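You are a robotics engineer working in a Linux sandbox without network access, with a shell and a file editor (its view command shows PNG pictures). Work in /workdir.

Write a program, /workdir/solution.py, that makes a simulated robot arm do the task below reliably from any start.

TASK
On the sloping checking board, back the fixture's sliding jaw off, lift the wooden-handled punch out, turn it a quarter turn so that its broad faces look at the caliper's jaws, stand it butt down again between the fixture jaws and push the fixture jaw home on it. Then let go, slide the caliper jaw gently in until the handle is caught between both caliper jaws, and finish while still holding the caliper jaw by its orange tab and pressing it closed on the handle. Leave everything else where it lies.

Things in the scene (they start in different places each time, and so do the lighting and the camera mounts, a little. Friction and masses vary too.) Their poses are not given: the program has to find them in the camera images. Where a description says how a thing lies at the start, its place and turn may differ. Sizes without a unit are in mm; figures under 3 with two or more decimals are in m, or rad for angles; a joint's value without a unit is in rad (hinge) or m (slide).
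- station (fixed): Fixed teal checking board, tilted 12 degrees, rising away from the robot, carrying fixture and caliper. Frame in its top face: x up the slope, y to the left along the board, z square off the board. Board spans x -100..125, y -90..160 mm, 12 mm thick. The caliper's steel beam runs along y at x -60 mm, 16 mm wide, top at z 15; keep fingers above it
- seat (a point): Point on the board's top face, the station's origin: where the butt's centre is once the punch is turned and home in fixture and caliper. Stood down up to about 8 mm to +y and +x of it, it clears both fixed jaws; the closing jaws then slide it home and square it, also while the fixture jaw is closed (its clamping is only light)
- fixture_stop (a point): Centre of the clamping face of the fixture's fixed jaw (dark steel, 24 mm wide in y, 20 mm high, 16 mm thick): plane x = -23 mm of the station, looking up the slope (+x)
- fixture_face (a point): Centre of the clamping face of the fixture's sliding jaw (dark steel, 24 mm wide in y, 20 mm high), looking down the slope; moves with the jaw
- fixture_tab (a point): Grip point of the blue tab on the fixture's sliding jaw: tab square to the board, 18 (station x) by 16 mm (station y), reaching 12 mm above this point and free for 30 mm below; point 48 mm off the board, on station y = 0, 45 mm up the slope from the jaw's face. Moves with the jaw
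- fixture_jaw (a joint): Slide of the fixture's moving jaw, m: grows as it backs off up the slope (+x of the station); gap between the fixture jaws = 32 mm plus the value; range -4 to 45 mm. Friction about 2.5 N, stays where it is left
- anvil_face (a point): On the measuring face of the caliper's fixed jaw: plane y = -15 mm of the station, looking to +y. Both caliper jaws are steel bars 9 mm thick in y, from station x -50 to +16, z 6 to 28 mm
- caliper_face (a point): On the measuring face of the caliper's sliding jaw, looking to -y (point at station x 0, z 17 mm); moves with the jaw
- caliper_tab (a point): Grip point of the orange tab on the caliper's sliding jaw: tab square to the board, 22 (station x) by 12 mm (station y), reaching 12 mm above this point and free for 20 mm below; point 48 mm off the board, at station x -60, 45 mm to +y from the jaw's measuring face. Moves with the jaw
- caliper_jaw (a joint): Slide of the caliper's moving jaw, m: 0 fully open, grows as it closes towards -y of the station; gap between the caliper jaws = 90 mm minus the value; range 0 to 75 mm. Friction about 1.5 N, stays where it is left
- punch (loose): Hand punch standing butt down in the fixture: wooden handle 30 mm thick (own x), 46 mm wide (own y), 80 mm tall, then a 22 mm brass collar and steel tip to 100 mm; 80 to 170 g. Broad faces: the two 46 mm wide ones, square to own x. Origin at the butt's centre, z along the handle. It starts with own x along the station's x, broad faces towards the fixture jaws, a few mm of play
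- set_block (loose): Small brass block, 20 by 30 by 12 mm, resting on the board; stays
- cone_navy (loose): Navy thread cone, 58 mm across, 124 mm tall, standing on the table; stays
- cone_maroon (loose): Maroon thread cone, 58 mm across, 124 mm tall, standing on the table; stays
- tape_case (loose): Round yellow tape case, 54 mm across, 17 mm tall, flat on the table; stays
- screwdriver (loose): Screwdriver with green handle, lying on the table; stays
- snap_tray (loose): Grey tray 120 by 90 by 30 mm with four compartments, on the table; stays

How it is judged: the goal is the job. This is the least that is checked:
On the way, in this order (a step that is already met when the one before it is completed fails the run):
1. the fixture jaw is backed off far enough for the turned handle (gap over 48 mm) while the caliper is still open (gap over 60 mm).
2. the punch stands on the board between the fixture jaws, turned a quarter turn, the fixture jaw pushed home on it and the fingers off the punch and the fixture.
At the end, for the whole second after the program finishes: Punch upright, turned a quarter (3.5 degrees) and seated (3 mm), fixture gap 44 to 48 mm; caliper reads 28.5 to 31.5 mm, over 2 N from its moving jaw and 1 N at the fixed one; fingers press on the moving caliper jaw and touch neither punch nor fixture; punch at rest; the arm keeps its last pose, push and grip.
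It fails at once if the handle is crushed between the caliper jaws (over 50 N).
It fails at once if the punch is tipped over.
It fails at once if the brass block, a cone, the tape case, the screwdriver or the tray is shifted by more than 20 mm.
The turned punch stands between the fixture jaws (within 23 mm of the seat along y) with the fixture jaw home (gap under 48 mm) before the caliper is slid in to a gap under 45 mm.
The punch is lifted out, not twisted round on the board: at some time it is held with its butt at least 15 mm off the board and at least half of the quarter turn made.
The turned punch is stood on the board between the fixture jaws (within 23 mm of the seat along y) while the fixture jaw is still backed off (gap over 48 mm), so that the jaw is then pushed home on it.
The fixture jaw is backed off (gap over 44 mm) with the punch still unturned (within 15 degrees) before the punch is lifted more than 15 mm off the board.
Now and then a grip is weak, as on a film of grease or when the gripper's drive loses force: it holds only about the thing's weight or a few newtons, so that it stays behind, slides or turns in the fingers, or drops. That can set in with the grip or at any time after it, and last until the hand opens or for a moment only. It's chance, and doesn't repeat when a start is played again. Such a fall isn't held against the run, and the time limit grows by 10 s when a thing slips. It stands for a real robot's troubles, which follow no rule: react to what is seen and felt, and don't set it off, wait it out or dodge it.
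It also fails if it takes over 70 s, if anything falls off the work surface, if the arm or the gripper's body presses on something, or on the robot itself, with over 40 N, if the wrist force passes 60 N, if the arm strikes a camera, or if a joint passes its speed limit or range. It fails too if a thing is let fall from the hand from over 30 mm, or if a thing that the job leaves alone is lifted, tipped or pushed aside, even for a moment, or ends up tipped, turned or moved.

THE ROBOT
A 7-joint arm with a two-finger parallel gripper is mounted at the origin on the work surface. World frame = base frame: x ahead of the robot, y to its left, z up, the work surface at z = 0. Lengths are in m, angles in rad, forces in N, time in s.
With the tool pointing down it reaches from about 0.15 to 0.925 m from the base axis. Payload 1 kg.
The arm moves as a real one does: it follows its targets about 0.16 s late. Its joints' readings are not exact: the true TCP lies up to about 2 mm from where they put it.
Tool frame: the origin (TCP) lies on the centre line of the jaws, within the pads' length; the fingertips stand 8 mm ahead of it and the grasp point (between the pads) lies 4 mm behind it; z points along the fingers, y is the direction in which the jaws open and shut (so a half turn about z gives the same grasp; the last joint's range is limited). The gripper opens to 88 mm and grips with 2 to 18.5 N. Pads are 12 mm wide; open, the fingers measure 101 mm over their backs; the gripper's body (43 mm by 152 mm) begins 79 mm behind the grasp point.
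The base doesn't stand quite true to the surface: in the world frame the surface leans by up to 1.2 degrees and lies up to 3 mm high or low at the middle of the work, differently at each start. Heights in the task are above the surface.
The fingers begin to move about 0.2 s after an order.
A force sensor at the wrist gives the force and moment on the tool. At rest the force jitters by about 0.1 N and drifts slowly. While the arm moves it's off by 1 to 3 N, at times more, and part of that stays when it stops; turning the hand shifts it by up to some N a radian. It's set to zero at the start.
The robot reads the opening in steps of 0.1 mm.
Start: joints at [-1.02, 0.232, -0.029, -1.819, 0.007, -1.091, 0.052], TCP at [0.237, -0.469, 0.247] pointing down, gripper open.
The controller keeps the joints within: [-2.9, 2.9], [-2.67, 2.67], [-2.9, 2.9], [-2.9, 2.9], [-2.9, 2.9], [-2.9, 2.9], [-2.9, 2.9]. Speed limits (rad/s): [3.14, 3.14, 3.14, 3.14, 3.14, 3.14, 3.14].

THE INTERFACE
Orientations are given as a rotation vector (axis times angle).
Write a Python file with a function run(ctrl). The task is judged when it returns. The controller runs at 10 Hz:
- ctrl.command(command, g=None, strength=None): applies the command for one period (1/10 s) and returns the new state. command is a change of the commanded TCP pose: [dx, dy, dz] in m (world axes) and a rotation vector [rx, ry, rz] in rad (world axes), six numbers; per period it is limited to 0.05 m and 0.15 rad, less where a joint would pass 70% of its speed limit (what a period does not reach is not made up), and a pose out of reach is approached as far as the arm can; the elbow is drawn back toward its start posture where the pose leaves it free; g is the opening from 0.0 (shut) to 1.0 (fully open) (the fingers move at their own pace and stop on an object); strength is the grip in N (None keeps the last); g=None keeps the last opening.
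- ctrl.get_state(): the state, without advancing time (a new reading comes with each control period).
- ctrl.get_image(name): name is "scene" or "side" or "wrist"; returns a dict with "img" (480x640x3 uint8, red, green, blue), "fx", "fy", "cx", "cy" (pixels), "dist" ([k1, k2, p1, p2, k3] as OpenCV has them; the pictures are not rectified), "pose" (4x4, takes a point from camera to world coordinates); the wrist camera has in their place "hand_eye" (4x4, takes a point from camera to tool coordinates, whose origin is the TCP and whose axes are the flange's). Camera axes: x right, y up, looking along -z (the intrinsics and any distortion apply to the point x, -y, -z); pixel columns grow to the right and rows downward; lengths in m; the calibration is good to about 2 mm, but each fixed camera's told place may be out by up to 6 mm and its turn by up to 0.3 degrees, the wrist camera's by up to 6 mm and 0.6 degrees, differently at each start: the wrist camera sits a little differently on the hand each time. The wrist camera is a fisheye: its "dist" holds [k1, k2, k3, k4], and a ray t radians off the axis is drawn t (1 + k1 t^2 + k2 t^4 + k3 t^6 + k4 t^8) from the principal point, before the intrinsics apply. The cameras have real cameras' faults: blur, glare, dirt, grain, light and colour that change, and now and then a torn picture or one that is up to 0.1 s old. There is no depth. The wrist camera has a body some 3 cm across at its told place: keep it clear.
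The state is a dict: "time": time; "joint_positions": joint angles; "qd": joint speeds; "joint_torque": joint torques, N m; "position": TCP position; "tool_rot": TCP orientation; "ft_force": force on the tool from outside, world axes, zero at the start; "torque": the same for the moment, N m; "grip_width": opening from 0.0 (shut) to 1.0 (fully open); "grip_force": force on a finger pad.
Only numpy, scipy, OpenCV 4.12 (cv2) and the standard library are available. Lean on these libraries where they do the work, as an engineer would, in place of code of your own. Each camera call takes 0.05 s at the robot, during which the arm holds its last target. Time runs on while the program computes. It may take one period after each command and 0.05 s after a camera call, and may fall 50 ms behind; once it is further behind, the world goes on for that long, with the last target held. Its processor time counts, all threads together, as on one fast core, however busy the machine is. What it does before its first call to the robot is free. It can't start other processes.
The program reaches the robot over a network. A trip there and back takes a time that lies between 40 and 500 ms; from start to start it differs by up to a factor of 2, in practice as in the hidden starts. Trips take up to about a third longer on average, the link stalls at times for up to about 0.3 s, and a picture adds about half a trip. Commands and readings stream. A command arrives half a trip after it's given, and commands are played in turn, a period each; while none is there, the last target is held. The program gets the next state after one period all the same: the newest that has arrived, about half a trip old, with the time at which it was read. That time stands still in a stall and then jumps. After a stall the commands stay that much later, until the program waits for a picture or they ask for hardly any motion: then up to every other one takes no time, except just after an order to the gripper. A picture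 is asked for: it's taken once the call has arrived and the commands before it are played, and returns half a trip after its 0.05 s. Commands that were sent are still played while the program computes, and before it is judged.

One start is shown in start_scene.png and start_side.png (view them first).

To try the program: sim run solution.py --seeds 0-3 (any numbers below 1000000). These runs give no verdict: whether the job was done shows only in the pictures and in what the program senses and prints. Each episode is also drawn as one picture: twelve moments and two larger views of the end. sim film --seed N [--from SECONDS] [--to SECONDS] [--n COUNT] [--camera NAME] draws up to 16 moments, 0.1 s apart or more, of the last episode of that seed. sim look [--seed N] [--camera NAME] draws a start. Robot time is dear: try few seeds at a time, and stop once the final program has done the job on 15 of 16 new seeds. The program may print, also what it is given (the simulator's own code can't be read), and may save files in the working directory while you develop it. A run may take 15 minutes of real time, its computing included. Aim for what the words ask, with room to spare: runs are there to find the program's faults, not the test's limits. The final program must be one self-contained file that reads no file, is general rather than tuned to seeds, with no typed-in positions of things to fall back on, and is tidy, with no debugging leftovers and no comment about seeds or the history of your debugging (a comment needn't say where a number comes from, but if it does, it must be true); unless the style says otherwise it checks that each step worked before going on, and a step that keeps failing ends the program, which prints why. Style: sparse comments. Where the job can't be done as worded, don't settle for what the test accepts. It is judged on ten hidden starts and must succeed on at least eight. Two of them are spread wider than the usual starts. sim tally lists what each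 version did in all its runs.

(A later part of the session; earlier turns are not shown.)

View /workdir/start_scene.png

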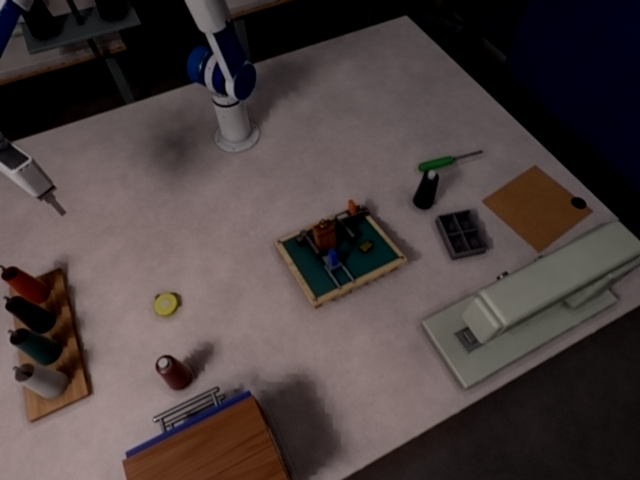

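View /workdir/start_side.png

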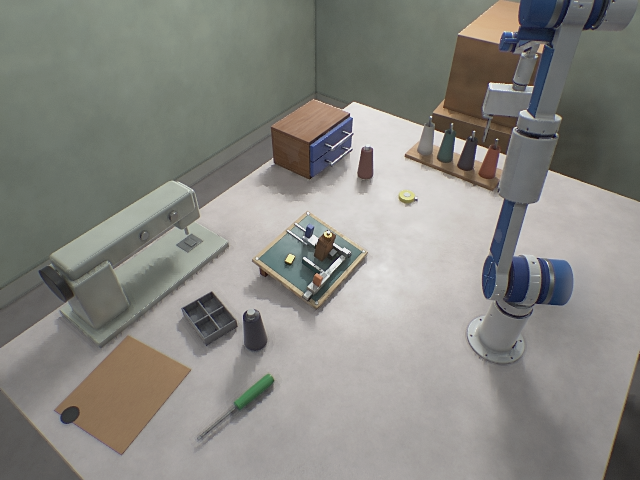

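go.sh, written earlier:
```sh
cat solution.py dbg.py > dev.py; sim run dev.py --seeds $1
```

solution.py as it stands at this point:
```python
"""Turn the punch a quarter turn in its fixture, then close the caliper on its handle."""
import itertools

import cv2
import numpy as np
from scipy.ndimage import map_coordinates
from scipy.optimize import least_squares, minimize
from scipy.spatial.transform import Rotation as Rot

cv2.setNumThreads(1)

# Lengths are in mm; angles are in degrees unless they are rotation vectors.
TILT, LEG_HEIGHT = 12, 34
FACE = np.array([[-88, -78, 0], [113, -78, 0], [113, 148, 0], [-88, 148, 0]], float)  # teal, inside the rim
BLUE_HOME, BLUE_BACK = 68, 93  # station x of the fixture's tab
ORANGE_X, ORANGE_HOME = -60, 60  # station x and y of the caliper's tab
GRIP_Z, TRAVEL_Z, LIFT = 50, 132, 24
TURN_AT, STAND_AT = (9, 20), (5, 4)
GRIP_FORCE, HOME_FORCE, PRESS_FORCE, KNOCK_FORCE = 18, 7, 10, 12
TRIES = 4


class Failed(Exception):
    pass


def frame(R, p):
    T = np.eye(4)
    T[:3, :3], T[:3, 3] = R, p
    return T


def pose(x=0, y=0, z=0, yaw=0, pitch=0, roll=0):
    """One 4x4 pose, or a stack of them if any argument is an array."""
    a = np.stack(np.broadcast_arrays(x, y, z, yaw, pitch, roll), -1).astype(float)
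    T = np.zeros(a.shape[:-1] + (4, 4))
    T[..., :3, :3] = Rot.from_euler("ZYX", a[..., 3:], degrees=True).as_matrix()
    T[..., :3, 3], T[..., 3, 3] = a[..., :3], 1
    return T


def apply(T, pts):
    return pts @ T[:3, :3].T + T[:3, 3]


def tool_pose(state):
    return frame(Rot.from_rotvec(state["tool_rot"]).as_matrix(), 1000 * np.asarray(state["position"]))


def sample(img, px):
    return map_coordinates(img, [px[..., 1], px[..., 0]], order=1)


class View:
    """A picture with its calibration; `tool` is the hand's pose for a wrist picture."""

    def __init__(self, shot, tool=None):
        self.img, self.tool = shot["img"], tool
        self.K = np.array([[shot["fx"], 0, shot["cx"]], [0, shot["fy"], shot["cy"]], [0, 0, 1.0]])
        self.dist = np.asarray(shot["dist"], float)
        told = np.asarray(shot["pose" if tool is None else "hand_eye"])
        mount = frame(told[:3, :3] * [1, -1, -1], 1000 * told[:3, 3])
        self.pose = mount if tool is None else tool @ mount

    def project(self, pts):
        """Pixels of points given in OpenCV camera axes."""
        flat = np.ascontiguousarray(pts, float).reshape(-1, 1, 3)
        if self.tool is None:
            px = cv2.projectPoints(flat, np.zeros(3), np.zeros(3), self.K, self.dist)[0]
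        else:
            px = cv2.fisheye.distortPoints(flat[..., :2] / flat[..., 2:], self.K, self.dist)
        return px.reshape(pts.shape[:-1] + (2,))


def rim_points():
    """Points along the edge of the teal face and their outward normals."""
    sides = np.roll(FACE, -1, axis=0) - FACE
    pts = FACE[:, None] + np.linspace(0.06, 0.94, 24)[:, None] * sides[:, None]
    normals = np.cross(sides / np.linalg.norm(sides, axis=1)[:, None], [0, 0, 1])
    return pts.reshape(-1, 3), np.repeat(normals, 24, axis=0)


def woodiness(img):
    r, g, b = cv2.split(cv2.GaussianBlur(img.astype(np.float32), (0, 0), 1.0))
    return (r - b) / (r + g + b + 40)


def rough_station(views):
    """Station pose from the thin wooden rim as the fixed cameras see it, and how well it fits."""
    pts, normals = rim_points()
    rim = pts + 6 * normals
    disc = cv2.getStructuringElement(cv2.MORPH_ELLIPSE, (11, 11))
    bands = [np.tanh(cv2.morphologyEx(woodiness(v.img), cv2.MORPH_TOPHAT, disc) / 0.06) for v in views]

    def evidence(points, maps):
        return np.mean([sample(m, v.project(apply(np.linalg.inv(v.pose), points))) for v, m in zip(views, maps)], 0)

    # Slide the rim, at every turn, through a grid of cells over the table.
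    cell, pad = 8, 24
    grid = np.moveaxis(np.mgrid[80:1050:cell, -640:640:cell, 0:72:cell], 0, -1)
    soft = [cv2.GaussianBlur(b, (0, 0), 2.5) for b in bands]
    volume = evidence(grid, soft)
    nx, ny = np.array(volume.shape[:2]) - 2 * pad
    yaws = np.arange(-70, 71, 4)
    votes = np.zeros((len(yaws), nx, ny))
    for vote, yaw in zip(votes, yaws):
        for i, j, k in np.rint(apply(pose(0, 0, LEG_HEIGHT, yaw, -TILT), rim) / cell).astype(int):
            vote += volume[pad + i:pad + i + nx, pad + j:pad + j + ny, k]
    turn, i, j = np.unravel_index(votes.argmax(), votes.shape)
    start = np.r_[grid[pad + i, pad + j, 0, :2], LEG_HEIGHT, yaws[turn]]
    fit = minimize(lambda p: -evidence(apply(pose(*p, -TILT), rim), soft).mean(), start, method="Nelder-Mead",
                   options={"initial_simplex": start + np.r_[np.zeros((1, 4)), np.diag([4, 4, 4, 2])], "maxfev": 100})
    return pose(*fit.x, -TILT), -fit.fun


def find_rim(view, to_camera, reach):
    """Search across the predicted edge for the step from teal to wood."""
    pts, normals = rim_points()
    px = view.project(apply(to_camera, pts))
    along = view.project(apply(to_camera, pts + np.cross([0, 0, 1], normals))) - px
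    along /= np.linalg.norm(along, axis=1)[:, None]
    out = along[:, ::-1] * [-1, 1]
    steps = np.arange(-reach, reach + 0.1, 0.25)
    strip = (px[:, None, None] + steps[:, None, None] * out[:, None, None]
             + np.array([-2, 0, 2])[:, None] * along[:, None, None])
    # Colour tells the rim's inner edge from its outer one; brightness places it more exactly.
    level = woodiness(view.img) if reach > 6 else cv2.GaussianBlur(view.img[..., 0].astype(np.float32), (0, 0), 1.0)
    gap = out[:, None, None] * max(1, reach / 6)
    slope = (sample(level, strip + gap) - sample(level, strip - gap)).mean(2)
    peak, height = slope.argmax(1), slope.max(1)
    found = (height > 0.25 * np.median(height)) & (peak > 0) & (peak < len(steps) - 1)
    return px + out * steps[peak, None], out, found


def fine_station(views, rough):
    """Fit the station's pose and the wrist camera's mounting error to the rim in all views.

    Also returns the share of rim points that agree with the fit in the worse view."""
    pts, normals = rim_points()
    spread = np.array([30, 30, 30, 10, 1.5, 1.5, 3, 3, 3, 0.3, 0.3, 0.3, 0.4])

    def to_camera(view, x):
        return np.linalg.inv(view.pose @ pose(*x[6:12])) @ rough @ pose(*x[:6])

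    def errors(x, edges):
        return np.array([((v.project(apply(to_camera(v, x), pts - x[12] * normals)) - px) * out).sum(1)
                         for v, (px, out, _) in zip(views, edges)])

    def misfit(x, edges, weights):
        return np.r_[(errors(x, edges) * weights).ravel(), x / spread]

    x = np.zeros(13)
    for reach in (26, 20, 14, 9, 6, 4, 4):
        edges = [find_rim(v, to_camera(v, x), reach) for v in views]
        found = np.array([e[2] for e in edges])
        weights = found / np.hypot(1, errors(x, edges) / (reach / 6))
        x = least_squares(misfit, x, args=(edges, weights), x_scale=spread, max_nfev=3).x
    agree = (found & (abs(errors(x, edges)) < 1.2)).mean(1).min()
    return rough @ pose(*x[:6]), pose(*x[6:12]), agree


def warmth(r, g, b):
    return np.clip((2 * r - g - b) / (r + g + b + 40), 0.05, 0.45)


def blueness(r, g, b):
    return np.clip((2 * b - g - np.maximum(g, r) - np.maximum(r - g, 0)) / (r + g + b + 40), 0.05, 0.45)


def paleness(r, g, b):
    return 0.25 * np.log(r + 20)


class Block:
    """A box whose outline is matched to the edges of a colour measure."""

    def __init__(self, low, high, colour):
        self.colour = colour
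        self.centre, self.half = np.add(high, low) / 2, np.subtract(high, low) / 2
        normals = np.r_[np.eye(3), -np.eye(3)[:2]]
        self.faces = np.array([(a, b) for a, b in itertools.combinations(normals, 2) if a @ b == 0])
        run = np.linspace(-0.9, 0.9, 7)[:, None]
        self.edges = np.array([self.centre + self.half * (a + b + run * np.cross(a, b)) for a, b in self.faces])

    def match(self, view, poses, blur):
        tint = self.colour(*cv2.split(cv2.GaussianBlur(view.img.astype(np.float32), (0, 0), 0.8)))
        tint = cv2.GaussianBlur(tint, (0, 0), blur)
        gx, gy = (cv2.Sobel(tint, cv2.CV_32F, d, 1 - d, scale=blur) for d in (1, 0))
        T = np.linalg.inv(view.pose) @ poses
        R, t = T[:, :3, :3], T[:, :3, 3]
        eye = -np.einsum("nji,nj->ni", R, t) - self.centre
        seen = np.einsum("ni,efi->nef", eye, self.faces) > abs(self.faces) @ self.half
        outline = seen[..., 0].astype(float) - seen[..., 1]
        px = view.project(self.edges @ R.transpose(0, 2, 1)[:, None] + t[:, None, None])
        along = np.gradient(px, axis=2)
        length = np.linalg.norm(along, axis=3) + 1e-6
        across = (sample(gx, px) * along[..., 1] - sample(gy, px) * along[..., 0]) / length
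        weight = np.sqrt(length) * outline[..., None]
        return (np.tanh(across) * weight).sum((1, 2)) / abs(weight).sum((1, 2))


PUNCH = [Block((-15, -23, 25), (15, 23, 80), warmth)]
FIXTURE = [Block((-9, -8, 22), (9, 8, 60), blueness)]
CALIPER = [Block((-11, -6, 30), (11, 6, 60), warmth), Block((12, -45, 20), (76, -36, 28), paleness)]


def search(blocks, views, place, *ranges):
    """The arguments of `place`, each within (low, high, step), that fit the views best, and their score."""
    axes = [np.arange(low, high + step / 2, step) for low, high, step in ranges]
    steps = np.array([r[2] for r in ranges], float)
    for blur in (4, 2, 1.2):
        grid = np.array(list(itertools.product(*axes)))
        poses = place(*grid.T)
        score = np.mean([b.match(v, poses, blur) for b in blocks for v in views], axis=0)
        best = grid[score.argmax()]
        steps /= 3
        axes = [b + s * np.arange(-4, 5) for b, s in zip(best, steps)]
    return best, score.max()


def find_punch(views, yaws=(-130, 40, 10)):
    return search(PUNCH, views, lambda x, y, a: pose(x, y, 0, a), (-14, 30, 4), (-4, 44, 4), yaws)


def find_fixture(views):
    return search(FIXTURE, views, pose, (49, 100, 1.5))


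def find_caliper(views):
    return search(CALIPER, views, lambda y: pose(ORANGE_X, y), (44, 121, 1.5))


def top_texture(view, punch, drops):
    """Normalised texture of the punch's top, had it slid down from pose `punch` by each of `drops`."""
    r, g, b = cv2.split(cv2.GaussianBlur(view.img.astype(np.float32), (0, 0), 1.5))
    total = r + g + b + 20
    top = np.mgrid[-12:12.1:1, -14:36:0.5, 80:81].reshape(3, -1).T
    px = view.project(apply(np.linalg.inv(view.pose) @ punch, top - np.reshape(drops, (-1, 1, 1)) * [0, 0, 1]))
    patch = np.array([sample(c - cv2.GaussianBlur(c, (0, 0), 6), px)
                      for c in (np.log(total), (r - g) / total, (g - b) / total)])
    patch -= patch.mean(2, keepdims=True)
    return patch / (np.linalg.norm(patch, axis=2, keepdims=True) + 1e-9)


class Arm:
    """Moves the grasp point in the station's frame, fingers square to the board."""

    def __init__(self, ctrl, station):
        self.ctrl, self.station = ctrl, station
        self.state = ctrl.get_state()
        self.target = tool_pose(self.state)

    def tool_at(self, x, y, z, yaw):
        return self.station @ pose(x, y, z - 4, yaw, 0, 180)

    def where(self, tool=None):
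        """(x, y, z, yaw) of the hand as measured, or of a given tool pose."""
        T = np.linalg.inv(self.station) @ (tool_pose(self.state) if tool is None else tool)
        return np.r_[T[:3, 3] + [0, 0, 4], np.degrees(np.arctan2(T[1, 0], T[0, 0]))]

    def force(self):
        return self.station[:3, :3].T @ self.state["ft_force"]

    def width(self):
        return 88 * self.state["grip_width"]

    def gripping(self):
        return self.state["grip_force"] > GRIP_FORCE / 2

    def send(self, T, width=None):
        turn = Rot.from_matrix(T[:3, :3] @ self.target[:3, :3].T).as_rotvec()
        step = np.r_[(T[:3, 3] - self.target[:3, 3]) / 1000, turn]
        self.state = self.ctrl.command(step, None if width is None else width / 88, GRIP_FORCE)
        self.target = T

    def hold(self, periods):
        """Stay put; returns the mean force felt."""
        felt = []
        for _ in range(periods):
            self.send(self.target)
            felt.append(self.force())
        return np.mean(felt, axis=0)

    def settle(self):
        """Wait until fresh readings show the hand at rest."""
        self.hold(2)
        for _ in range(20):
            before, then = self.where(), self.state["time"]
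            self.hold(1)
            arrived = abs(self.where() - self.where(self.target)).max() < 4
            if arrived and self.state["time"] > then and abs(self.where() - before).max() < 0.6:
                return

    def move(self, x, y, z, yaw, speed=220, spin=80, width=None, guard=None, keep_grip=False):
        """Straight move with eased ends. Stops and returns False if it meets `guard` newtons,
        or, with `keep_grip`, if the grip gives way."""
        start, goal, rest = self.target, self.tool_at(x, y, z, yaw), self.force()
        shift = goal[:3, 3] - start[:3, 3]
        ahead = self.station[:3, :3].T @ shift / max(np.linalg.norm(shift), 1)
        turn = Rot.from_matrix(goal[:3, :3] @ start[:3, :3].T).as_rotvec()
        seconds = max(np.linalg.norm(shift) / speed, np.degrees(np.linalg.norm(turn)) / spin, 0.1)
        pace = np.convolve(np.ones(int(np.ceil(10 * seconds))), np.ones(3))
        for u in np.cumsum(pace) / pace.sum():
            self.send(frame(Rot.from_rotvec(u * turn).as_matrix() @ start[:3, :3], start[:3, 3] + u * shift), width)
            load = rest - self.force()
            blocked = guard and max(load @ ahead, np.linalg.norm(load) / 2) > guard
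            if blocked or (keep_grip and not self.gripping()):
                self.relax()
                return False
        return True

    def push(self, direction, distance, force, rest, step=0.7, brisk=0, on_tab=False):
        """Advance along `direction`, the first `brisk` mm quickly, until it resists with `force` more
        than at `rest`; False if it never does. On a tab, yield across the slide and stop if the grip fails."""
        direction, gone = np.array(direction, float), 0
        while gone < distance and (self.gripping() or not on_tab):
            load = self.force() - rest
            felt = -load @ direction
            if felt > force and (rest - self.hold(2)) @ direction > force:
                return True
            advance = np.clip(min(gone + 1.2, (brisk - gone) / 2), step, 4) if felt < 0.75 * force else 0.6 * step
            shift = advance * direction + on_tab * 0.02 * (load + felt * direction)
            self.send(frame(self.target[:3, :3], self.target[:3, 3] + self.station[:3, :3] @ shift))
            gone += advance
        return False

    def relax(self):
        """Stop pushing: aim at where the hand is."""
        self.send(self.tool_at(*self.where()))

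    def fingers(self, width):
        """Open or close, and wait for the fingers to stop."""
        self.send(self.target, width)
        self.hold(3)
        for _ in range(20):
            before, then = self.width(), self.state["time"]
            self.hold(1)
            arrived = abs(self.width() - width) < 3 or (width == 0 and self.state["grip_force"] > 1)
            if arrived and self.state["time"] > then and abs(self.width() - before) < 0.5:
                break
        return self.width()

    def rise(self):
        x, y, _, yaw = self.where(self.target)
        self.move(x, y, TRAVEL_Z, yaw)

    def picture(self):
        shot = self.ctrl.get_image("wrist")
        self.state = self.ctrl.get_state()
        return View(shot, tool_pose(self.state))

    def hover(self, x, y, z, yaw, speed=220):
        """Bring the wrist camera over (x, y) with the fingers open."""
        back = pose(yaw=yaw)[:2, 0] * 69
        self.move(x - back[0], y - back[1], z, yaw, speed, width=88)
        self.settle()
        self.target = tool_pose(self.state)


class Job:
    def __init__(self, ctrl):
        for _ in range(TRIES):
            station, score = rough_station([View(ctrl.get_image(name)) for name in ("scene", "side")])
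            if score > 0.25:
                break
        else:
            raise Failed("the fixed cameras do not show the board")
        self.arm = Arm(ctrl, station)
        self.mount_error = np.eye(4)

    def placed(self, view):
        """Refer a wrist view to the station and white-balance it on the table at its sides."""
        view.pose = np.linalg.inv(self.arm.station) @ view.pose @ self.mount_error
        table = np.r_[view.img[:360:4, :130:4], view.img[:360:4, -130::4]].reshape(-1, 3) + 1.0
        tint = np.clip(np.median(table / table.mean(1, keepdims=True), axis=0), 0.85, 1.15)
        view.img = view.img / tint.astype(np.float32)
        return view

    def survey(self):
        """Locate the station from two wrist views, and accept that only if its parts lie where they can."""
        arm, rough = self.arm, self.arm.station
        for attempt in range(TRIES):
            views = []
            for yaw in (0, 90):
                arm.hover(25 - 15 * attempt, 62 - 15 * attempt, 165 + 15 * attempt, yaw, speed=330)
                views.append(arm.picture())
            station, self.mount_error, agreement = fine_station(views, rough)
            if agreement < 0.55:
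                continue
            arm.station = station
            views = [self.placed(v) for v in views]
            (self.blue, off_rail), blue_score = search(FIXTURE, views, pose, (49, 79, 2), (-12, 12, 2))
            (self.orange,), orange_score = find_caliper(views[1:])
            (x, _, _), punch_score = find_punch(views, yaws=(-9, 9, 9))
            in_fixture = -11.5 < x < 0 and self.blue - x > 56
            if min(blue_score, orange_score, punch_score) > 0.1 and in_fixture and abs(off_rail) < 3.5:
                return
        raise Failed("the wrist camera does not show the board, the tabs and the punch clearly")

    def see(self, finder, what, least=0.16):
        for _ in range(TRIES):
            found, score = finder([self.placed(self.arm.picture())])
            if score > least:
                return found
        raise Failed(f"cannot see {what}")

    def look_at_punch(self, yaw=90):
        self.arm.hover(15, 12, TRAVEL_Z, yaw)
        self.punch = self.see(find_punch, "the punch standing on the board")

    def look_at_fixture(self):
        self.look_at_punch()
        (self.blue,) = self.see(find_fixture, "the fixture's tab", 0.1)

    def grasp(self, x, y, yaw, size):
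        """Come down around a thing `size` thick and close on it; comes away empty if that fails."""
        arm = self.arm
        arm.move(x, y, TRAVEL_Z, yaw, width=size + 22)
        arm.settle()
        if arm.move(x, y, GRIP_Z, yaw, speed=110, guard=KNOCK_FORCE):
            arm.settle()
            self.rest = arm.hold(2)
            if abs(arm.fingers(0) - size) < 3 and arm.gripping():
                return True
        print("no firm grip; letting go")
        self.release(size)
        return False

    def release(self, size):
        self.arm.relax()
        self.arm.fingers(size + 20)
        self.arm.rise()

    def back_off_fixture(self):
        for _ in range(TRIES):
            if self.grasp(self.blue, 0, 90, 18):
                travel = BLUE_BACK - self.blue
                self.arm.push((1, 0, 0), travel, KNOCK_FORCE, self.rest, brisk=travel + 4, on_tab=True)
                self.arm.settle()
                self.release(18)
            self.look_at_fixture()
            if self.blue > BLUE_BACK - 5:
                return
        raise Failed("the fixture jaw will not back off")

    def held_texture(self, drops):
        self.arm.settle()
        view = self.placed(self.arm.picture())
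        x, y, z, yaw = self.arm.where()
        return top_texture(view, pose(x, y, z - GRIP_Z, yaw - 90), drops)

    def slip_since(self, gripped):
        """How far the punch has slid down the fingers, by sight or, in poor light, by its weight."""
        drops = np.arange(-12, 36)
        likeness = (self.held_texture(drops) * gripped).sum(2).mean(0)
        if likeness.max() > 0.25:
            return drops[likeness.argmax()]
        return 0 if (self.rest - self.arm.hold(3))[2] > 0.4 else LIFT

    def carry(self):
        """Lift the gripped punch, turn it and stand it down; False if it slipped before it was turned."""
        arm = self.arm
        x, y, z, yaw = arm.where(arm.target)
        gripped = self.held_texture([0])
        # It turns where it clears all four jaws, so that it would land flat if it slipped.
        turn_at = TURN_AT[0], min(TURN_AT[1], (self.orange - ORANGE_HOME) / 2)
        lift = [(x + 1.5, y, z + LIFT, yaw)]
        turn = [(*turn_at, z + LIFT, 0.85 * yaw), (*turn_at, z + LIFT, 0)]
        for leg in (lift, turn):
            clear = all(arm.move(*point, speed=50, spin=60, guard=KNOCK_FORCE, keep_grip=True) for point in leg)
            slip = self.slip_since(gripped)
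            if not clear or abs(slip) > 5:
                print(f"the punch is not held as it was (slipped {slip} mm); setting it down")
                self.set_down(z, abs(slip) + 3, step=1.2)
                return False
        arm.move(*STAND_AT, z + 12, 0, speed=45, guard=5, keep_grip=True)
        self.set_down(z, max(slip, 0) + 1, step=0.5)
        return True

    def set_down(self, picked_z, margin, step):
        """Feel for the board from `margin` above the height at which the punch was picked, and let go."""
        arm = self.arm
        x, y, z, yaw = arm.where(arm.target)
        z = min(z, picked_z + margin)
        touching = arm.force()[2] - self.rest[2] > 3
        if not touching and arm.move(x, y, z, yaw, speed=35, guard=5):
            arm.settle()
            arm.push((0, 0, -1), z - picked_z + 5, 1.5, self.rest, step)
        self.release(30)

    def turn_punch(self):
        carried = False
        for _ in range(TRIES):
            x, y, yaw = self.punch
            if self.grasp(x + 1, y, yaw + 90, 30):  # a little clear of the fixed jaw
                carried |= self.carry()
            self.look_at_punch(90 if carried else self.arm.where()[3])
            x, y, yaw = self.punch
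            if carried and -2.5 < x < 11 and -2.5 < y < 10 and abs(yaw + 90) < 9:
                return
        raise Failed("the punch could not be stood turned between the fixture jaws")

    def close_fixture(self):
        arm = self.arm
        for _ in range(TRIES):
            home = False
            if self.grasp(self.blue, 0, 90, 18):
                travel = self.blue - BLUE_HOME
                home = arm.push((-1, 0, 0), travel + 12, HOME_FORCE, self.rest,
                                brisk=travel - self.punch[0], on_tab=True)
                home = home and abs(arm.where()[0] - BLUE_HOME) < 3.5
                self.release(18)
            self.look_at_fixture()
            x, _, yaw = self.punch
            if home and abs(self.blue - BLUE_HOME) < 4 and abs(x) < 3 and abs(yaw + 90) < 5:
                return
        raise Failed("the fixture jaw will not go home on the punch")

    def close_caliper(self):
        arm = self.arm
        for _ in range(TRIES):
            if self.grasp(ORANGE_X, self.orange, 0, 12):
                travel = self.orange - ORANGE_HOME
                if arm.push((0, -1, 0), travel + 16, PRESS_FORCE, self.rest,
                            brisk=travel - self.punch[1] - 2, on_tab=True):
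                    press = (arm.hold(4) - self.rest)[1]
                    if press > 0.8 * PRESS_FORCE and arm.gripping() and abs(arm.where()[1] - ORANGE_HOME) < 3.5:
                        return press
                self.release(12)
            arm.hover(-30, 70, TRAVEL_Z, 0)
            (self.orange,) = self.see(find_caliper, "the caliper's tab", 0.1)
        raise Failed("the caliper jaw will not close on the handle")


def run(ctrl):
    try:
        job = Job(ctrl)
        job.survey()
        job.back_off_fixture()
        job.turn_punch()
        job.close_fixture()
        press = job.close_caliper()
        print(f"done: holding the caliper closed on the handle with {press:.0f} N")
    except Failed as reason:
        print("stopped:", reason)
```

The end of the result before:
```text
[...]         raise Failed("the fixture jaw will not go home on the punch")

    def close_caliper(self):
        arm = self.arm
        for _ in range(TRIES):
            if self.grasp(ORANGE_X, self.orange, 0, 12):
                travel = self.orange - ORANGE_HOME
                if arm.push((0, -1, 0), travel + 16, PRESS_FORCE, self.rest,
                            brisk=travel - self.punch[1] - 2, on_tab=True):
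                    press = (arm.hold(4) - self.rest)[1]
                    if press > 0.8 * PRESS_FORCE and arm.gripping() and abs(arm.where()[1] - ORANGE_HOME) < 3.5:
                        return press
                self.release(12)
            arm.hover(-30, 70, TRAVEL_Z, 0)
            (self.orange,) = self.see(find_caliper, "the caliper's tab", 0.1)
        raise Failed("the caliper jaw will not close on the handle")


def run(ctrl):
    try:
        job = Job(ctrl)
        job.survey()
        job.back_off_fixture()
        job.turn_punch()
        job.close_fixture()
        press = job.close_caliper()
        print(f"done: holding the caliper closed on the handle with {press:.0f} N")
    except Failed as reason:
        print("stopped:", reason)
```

```bash
cd /workdir; python3 - <<'E'
s=open('solution.py').read()
def rep(a,b):
    global s
    assert s.count(a)==1,a
    s=s.replace(a,b)
rep('''    bands = [np.tanh(cv2.morphologyEx(woodiness(v.img), cv2.MORPH_TOPHAT, disc) / 0.06) for v in views]

    def evidence(points, maps):
        return np.mean([sample(m, v.project(apply(np.linalg.inv(v.pose), points))) for v, m in zip(views, maps)], 0)
''','''    bands = [np.tanh(cv2.morphologyEx(woodiness(v.img), cv2.MORPH_TOPHAT, disc) / 0.06) for v in views]
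    bands = [cv2.GaussianBlur(b, (0, 0), 2.5) for b in bands]

    def evidence(points):
        return np.mean([sample(b, v.project(apply(np.linalg.inv(v.pose), points))) for v, b in zip(views, bands)], 0)
''')
rep('''    soft = [cv2.GaussianBlur(b, (0, 0), 2.5) for b in bands]
    volume = evidence(grid, soft)''','''    volume = evidence(grid)''')
rep("rim), soft).mean()","rim)).mean()")
rep("    spread = np.array(","    # Unknowns: the station's offset (6), the camera's offset (6) and how far blur widens the rim (1).\n    spread = np.array(")
rep("TURN_AT, STAND_AT = (9, 20), (5, 4)","TURN_AT, STAND_AT = (9, 20), (5, 4)  # station x, y of the butt")
rep("# station x and y of the caliper's tab","# station x of the caliper's tab, and its y when closed on the handle")
rep("2 * b - g - np.maximum(g, r) - np.maximum(r - g, 0)","2 * b - 2 * np.maximum(g, r)")
rep("(2 * b - 2 * np.maximum(g, r))","2 * (b - np.maximum(g, r))")
rep("False if it slipped before it was turned.","False if the grip failed before it was turned.")
rep('''        print(f"done: holding the caliper closed on the handle with {press:.0f} N")''',
'''        gap = job.arm.where()[1] - ORANGE_HOME + 30
        print(f"done: holding the caliper on the handle with {press:.0f} N, gap about {gap:.1f} mm")''')
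open('solution.py','w').write(s)
E
grep -n "def blueness" -A1 solution.py; sim run solution.py --seeds 2000-2007
```

```text
167:def blueness(r, g, b):
168-    return np.clip(2 * (b - np.maximum(g, r)) / (r + g + b + 40), 0.05, 0.45)
seed 2000: ran (43.88 s, 0.48 s of it while the program computed)
  peaks (forces smoothed over 0.04 s; joint_speed as a share of its limit): {'wrist_N': 11.54, 'joint_speed': 0.55}
  printed:
    done: holding the caliper on the handle with 11 N, gap about 29.3 mm
seed 2001: ran (44.99 s, 0.64 s of it while the program computed)
  peaks (forces smoothed over 0.04 s; joint_speed as a share of its limit): {'wrist_N': 16.8, 'joint_speed': 0.52}
  printed:
    done: holding the caliper on the handle with 13 N, gap about 29.4 mm
seed 2002: ran (45.15 s, 0.64 s of it while the program computed)
  peaks (forces smoothed over 0.04 s; joint_speed as a share of its limit): {'wrist_N': 15.15, 'joint_speed': 0.51}
  printed:
    done: holding the caliper on the handle with 11 N, gap about 29.6 mm
seed 2003: ran (44.39 s, 0.67 s of it while the program computed)
  peaks (forces smoothed over 0.04 s; joint_speed as a share of its limit): {'wrist_N': 12.77, 'joint_speed': 0.51}
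  printed:
    done: holding the caliper on the handle with 11 N, gap about 29.9 mm
seed 2004: ran (44.91 s, 0.67 s of it while the program computed)
  peaks (forces smoothed over 0.04 s; joint_speed as a share of its limit): {'wrist_N': 12.25, 'joint_speed': 0.53}
  printed:
    done: holding the caliper on the handle with 12 N, gap about 30.1 mm
seed 2005: ran (51.98 s, 0.51 s of it while the program computed)
  peaks (forces smoothed over 0.04 s; joint_speed as a share of its limit): {'wrist_N': 13.61, 'joint_speed': 0.59}
  printed:
    the punch is not held as it was (slipped 0 mm); setting it down
    done: holding the caliper on the handle with 11 N, gap about 29.7 mm
seed 2006: ran (43.48 s, 0.6 s of it while the program computed)
  peaks (forces smoothed over 0.04 s; joint_speed as a share of its limit): {'wrist_N': 11.88, 'joint_speed': 0.47}
  printed:
    done: holding the caliper on the handle with 11 N, gap about 30.0 mm
seed 2007: ran (52.03 s, 0.63 s of it while the program computed)
  peaks (forces smoothed over 0.04 s; joint_speed as a share of its limit): {'wrist_N': 14.17, 'joint_speed': 0.47}
  printed:
    the punch is not held as it was (slipped 6 mm); setting it down
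    done: holding the caliper on the handle with 10 N, gap about 29.3 mm
seed 2000 drawn, picture: /workdir/pics/film_64_2000.png
seed 2001 drawn, picture: /workdir/pics/film_64_2001.png
seed 2002 drawn, picture: /workdir/pics/film_64_2002.png
seed 2003 drawn, picture: /workdir/pics/film_64_2003.png
seed 2004 drawn, picture: /workdir/pics/film_64_2004.png
seed 2005 drawn, picture: /workdir/pics/film_64_2005.png
seed 2006 drawn, picture: /workdir/pics/film_64_2006.png
seed 2007 drawn, picture: /workdir/pics/film_64_2007.png
8 run
```

```bash
cd /workdir; sim run solution.py --seeds 2008-2015 | grep -v drawn; python3 - <<'E'
import cv2,glob,numpy as np
t=[]
for s in range(2000,2016):
    im=cv2.imread(glob.glob(f'pics/film_*_{s}.png')[0])[675:]
    a=np.hstack([im[:350,120:560],cv2.resize(im[90:350,700:1090],(525,350))]); cv2.putText(a,str(s),(5,25),0,.8,(255,0,255),2); t.append(a)
for k in (0,1): cv2.imwrite('ab'[k]+'.png',np.vstack([np.hstack(t[i:i+2]) for i in range(8*k,8*k+8,2)]))
E
```

View /workdir/a.png

View /workdir/b.png

```text
seed 2008: ran (45.0 s, 0.56 s of it while the program computed)
  peaks (forces smoothed over 0.04 s; joint_speed as a share of its limit): {'wrist_N': 11.19, 'joint_speed': 0.47}
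  printed:
    done: holding the caliper on the handle with 10 N, gap about 29.6 mm
seed 2009: ran (43.33 s, 0.42 s of it while the program computed)
  peaks (forces smoothed over 0.04 s; joint_speed as a share of its limit): {'wrist_N': 11.03, 'joint_speed': 0.56}
  printed:
    done: holding the caliper on the handle with 11 N, gap about 30.5 mm
seed 2010: ran (45.01 s, 0.53 s of it while the program computed)
  peaks (forces smoothed over 0.04 s; joint_speed as a share of its limit): {'wrist_N': 13.93, 'joint_speed': 0.49}
  printed:
    done: holding the caliper on the handle with 11 N, gap about 30.7 mm
seed 2011: ran (43.78 s, 0.51 s of it while the program computed)
  peaks (forces smoothed over 0.04 s; joint_speed as a share of its limit): {'wrist_N': 13.48, 'joint_speed': 0.5}
  printed:
    done: holding the caliper on the handle with 11 N, gap about 29.7 mm
seed 2012: ran (42.58 s, 0.54 s of it while the program computed)
  peaks (forces smoothed over 0.04 s; joint_speed as a share of its limit): {'wrist_N': 14.1, 'joint_speed': 0.58}
  printed:
    done: holding the caliper on the handle with 11 N, gap about 30.2 mm
seed 2013: ran (43.43 s, 0.58 s of it while the program computed)
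  peaks (forces smoothed over 0.04 s; joint_speed as a share of its limit): {'wrist_N': 15.52, 'joint_speed': 0.54}
  printed:
    done: holding the caliper on the handle with 12 N, gap about 29.9 mm
seed 2014: ran (43.8 s, 0.42 s of it while the program computed)
  peaks (forces smoothed over 0.04 s; joint_speed as a share of its limit): {'wrist_N': 12.5, 'joint_speed': 0.49}
  printed:
    done: holding the caliper on the handle with 12 N, gap about 30.0 mm
seed 2015: ran (44.13 s, 0.57 s of it while the program computed)
  peaks (forces smoothed over 0.04 s; joint_speed as a share of its limit): {'wrist_N': 12.54, 'joint_speed': 0.48}
  printed:
    done: holding the caliper on the handle with 12 N, gap about 29.6 mm
8 run
```

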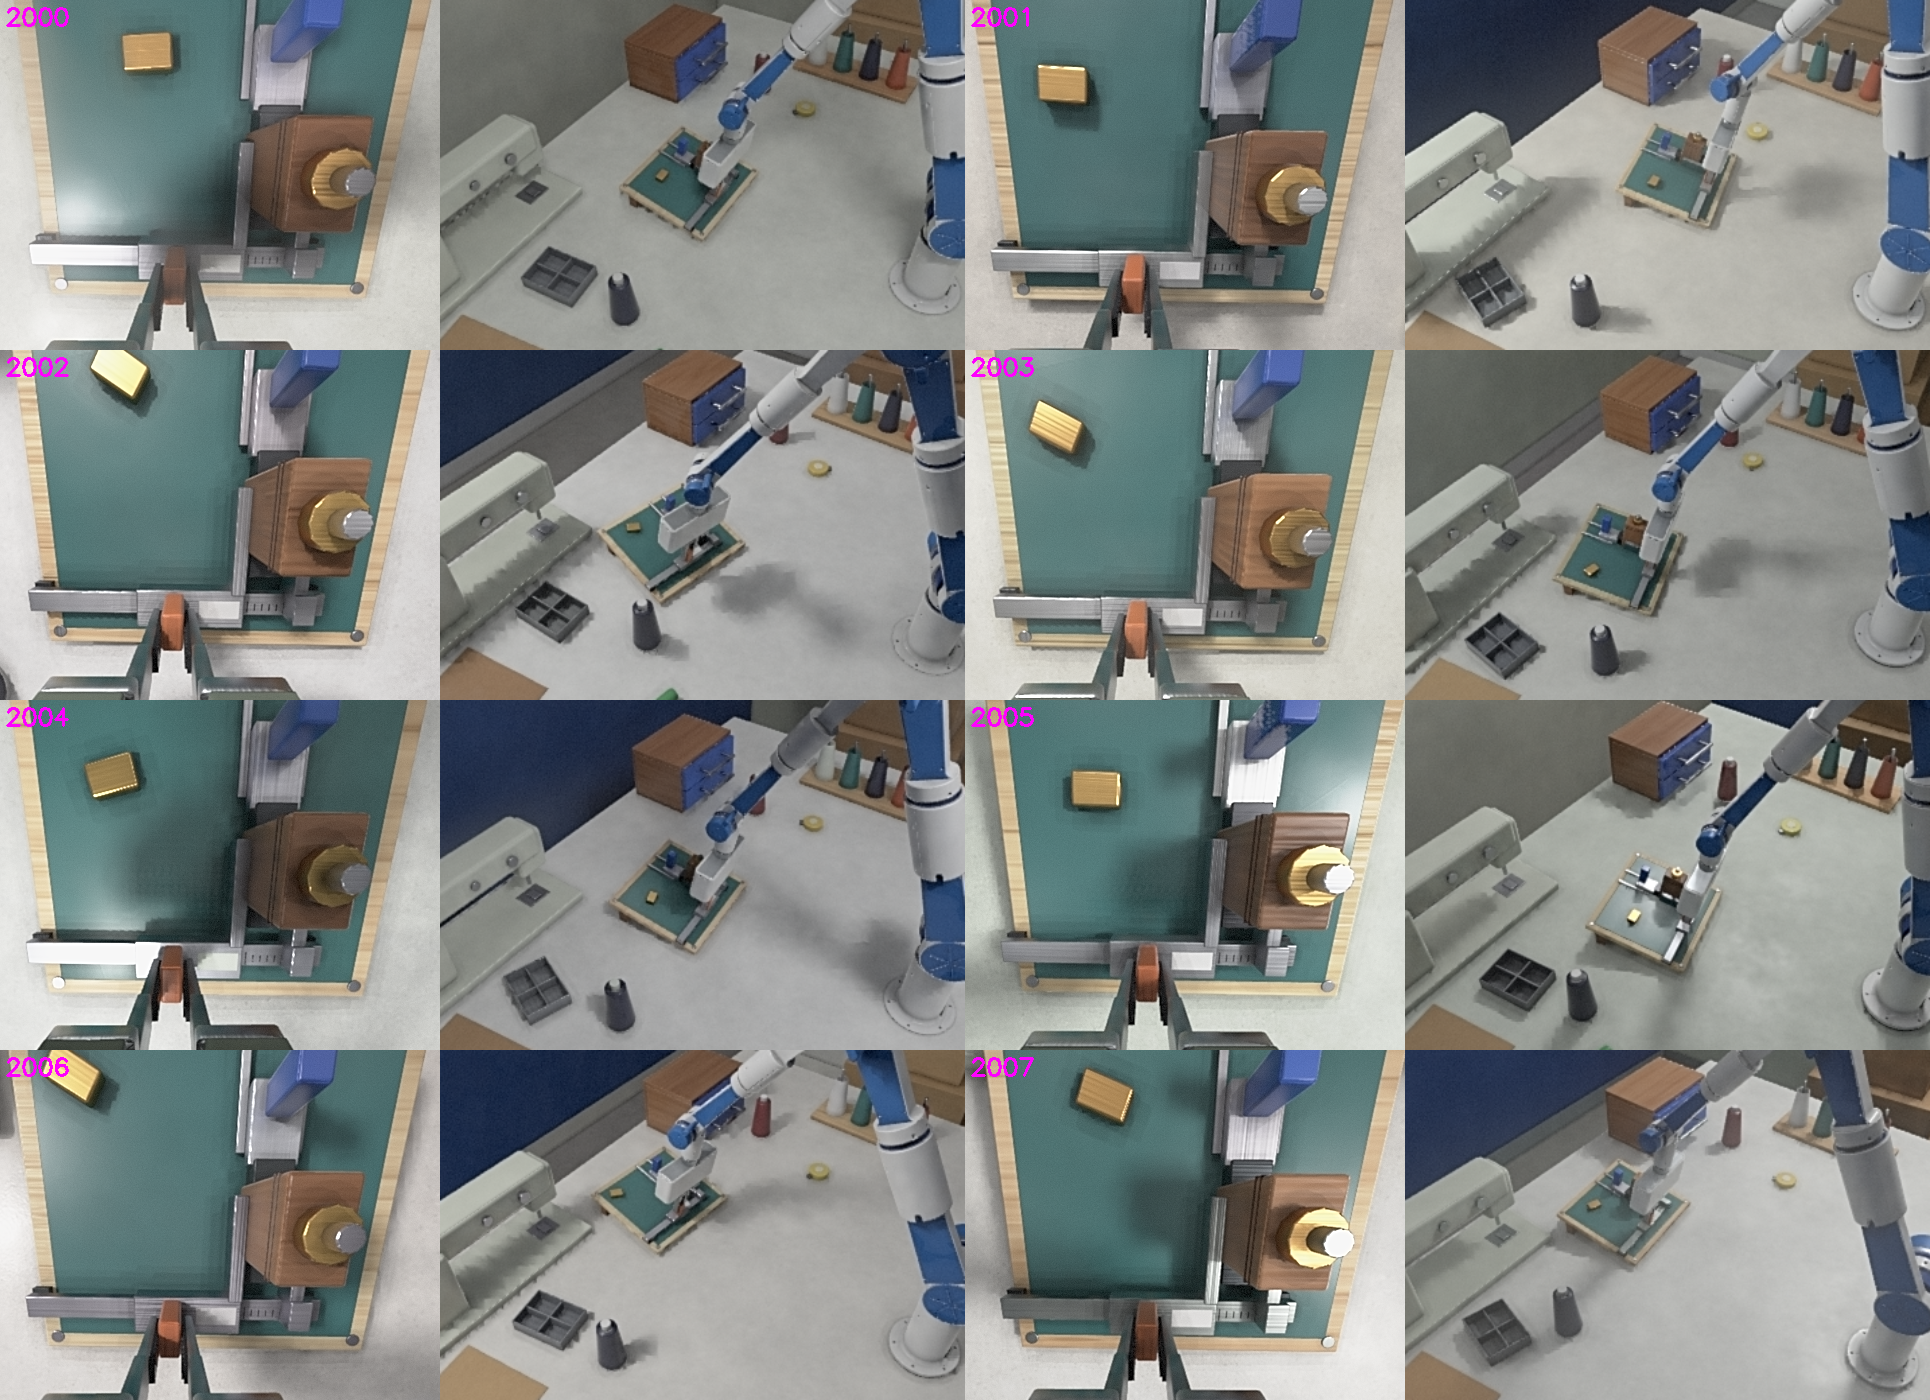

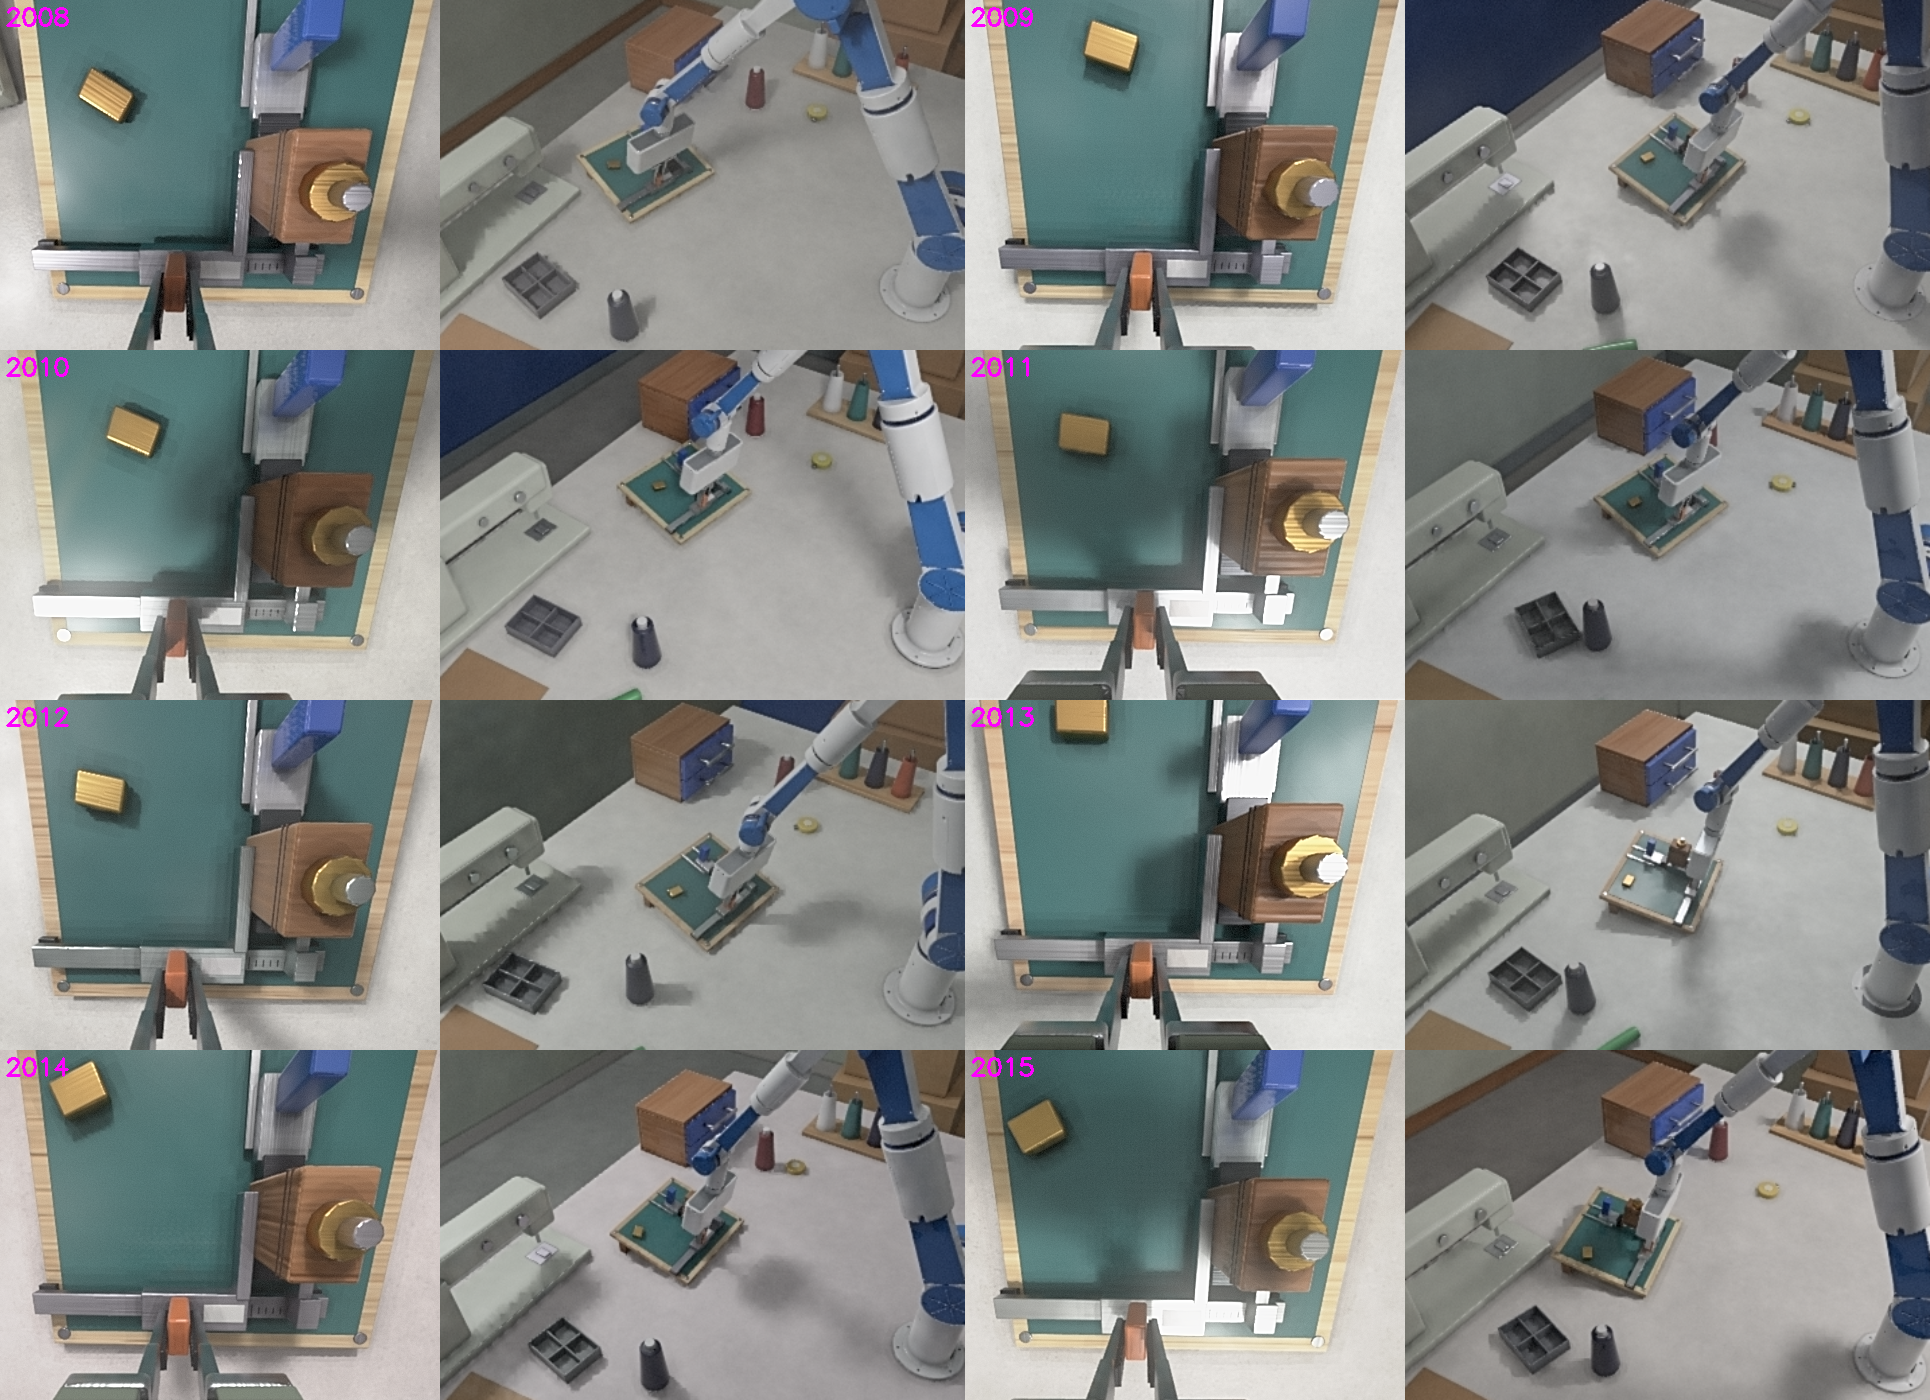

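```bash
cd /workdir; a=$(sim film --seed 2005 --from 15 --to 22.5 --n 16 --camera wrist | grep -o '/workdir.*png'); cp $a a.png; b=$(sim film --seed 2007 --from 15 --to 22.5 --n 16 --camera wrist | grep -o '/workdir.*png'); cp $b b.png; sim tally; mkdir -p dev; mv base.py dbg.py dev*.py fit1.* go.sh inj*.py probe.py show.py steps.py t?.py tail.py v.py vis.py dev/
```

View /workdir/a.png

View /workdir/b.png

```text
version 1, probe.py: 4 runs, on seeds 0-3; peak wrist force 0 N, highest fall 0 mm, largest shift of a thing to be left alone 0 mm
version 2, probe.py: 4 runs, on seeds 0-3; peak wrist force 0 N, highest fall 0 mm, largest shift of a thing to be left alone 0 mm
version 3, dev.py: 2 runs, on seeds 0-1; peak wrist force 15 N, highest fall 0 mm, largest shift of a thing to be left alone 0 mm
version 4, dev.py: 4 runs, on seeds 1-4; peak wrist force 18 N, highest fall 0 mm, largest shift of a thing to be left alone 0 mm
version 5, dev_start.py: 1 runs, on seeds 5; peak wrist force 17 N, highest fall 0 mm, largest shift of a thing to be left alone 0 mm
version 6, dev_turn.py: 1 runs, on seeds 6; peak wrist force 18 N, highest fall 0 mm, largest shift of a thing to be left alone 0 mm
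version 7, dev_shift.py: 1 runs, on seeds 7; peak wrist force 17 N, highest fall 0 mm, largest shift of a thing to be left alone 0 mm
version 8, dev.py: 8 runs, on seeds 100-107; peak wrist force 24 N, highest fall 14 mm, largest shift of a thing to be left alone 0 mm
version 9, probe.py: 24 runs, on seeds 100-123; peak wrist force 0 N, highest fall 0 mm, largest shift of a thing to be left alone 0 mm
version 10, dev.py: 6 runs, on seeds 102-103,105,118,120,123; peak wrist force 15 N, highest fall 0 mm, largest shift of a thing to be left alone 0 mm
version 11, dev_tab.py: 1 runs, on seeds 120; peak wrist force 15 N, highest fall 0 mm, largest shift of a thing to be left alone 0 mm
version 12, solution.py as it stands: 16 runs, on seeds 2000-2015; peak wrist force 17 N, highest fall 0 mm, largest shift of a thing to be left alone 0 mm
```

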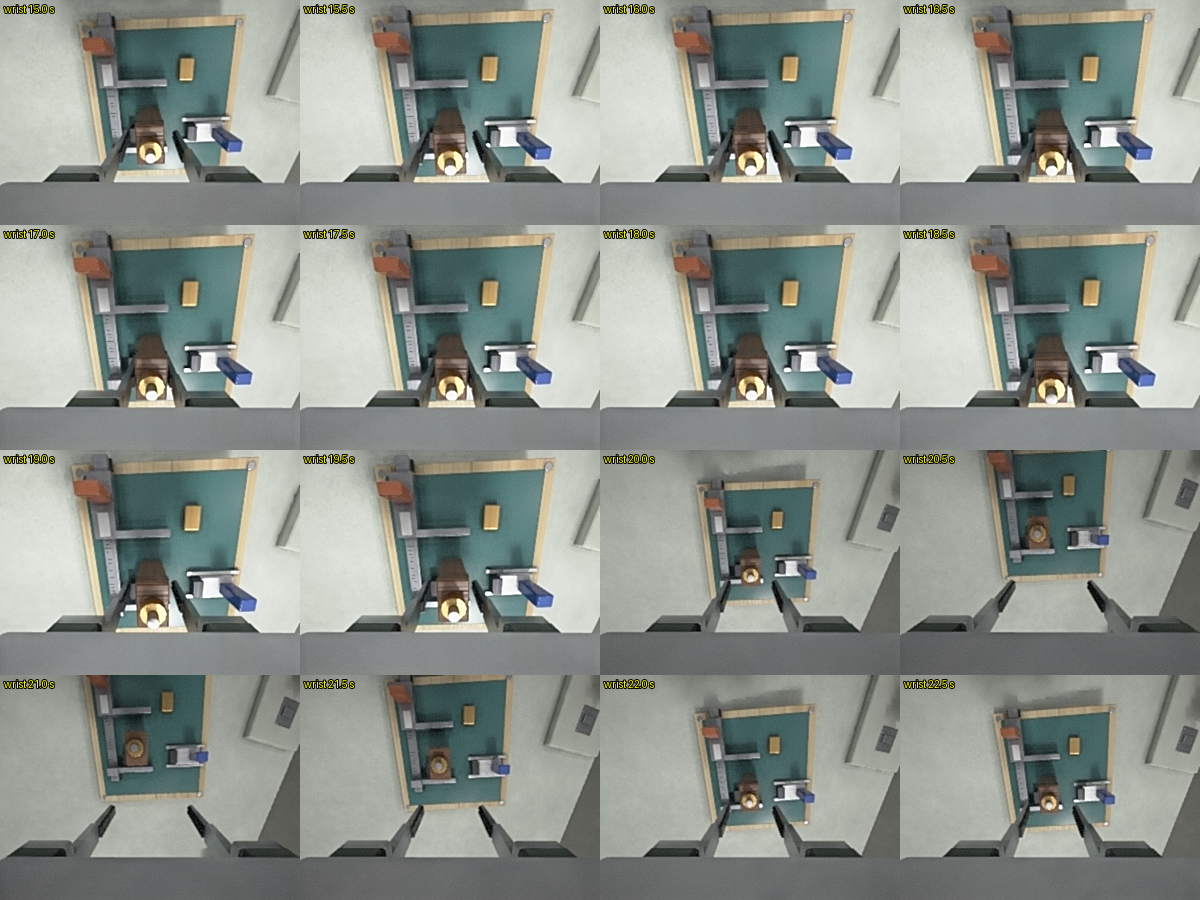

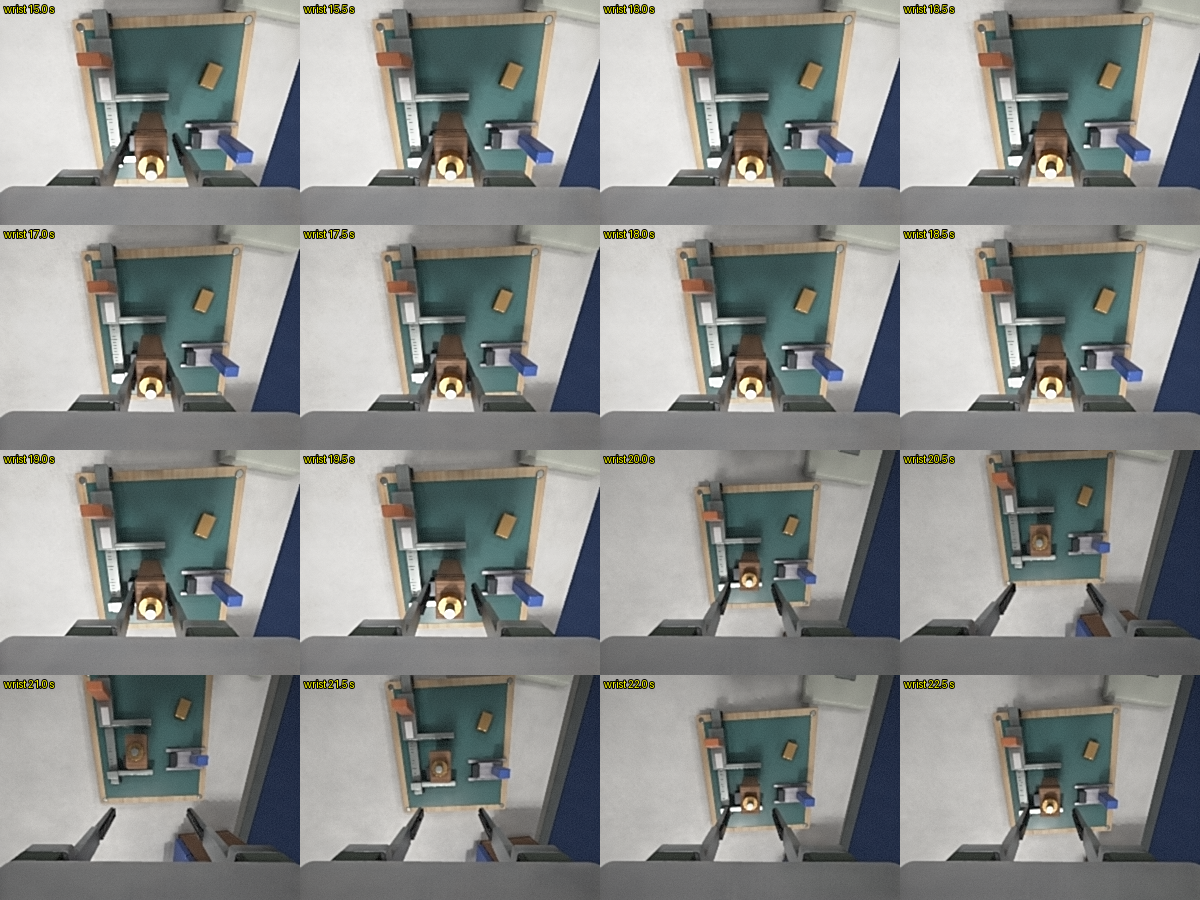

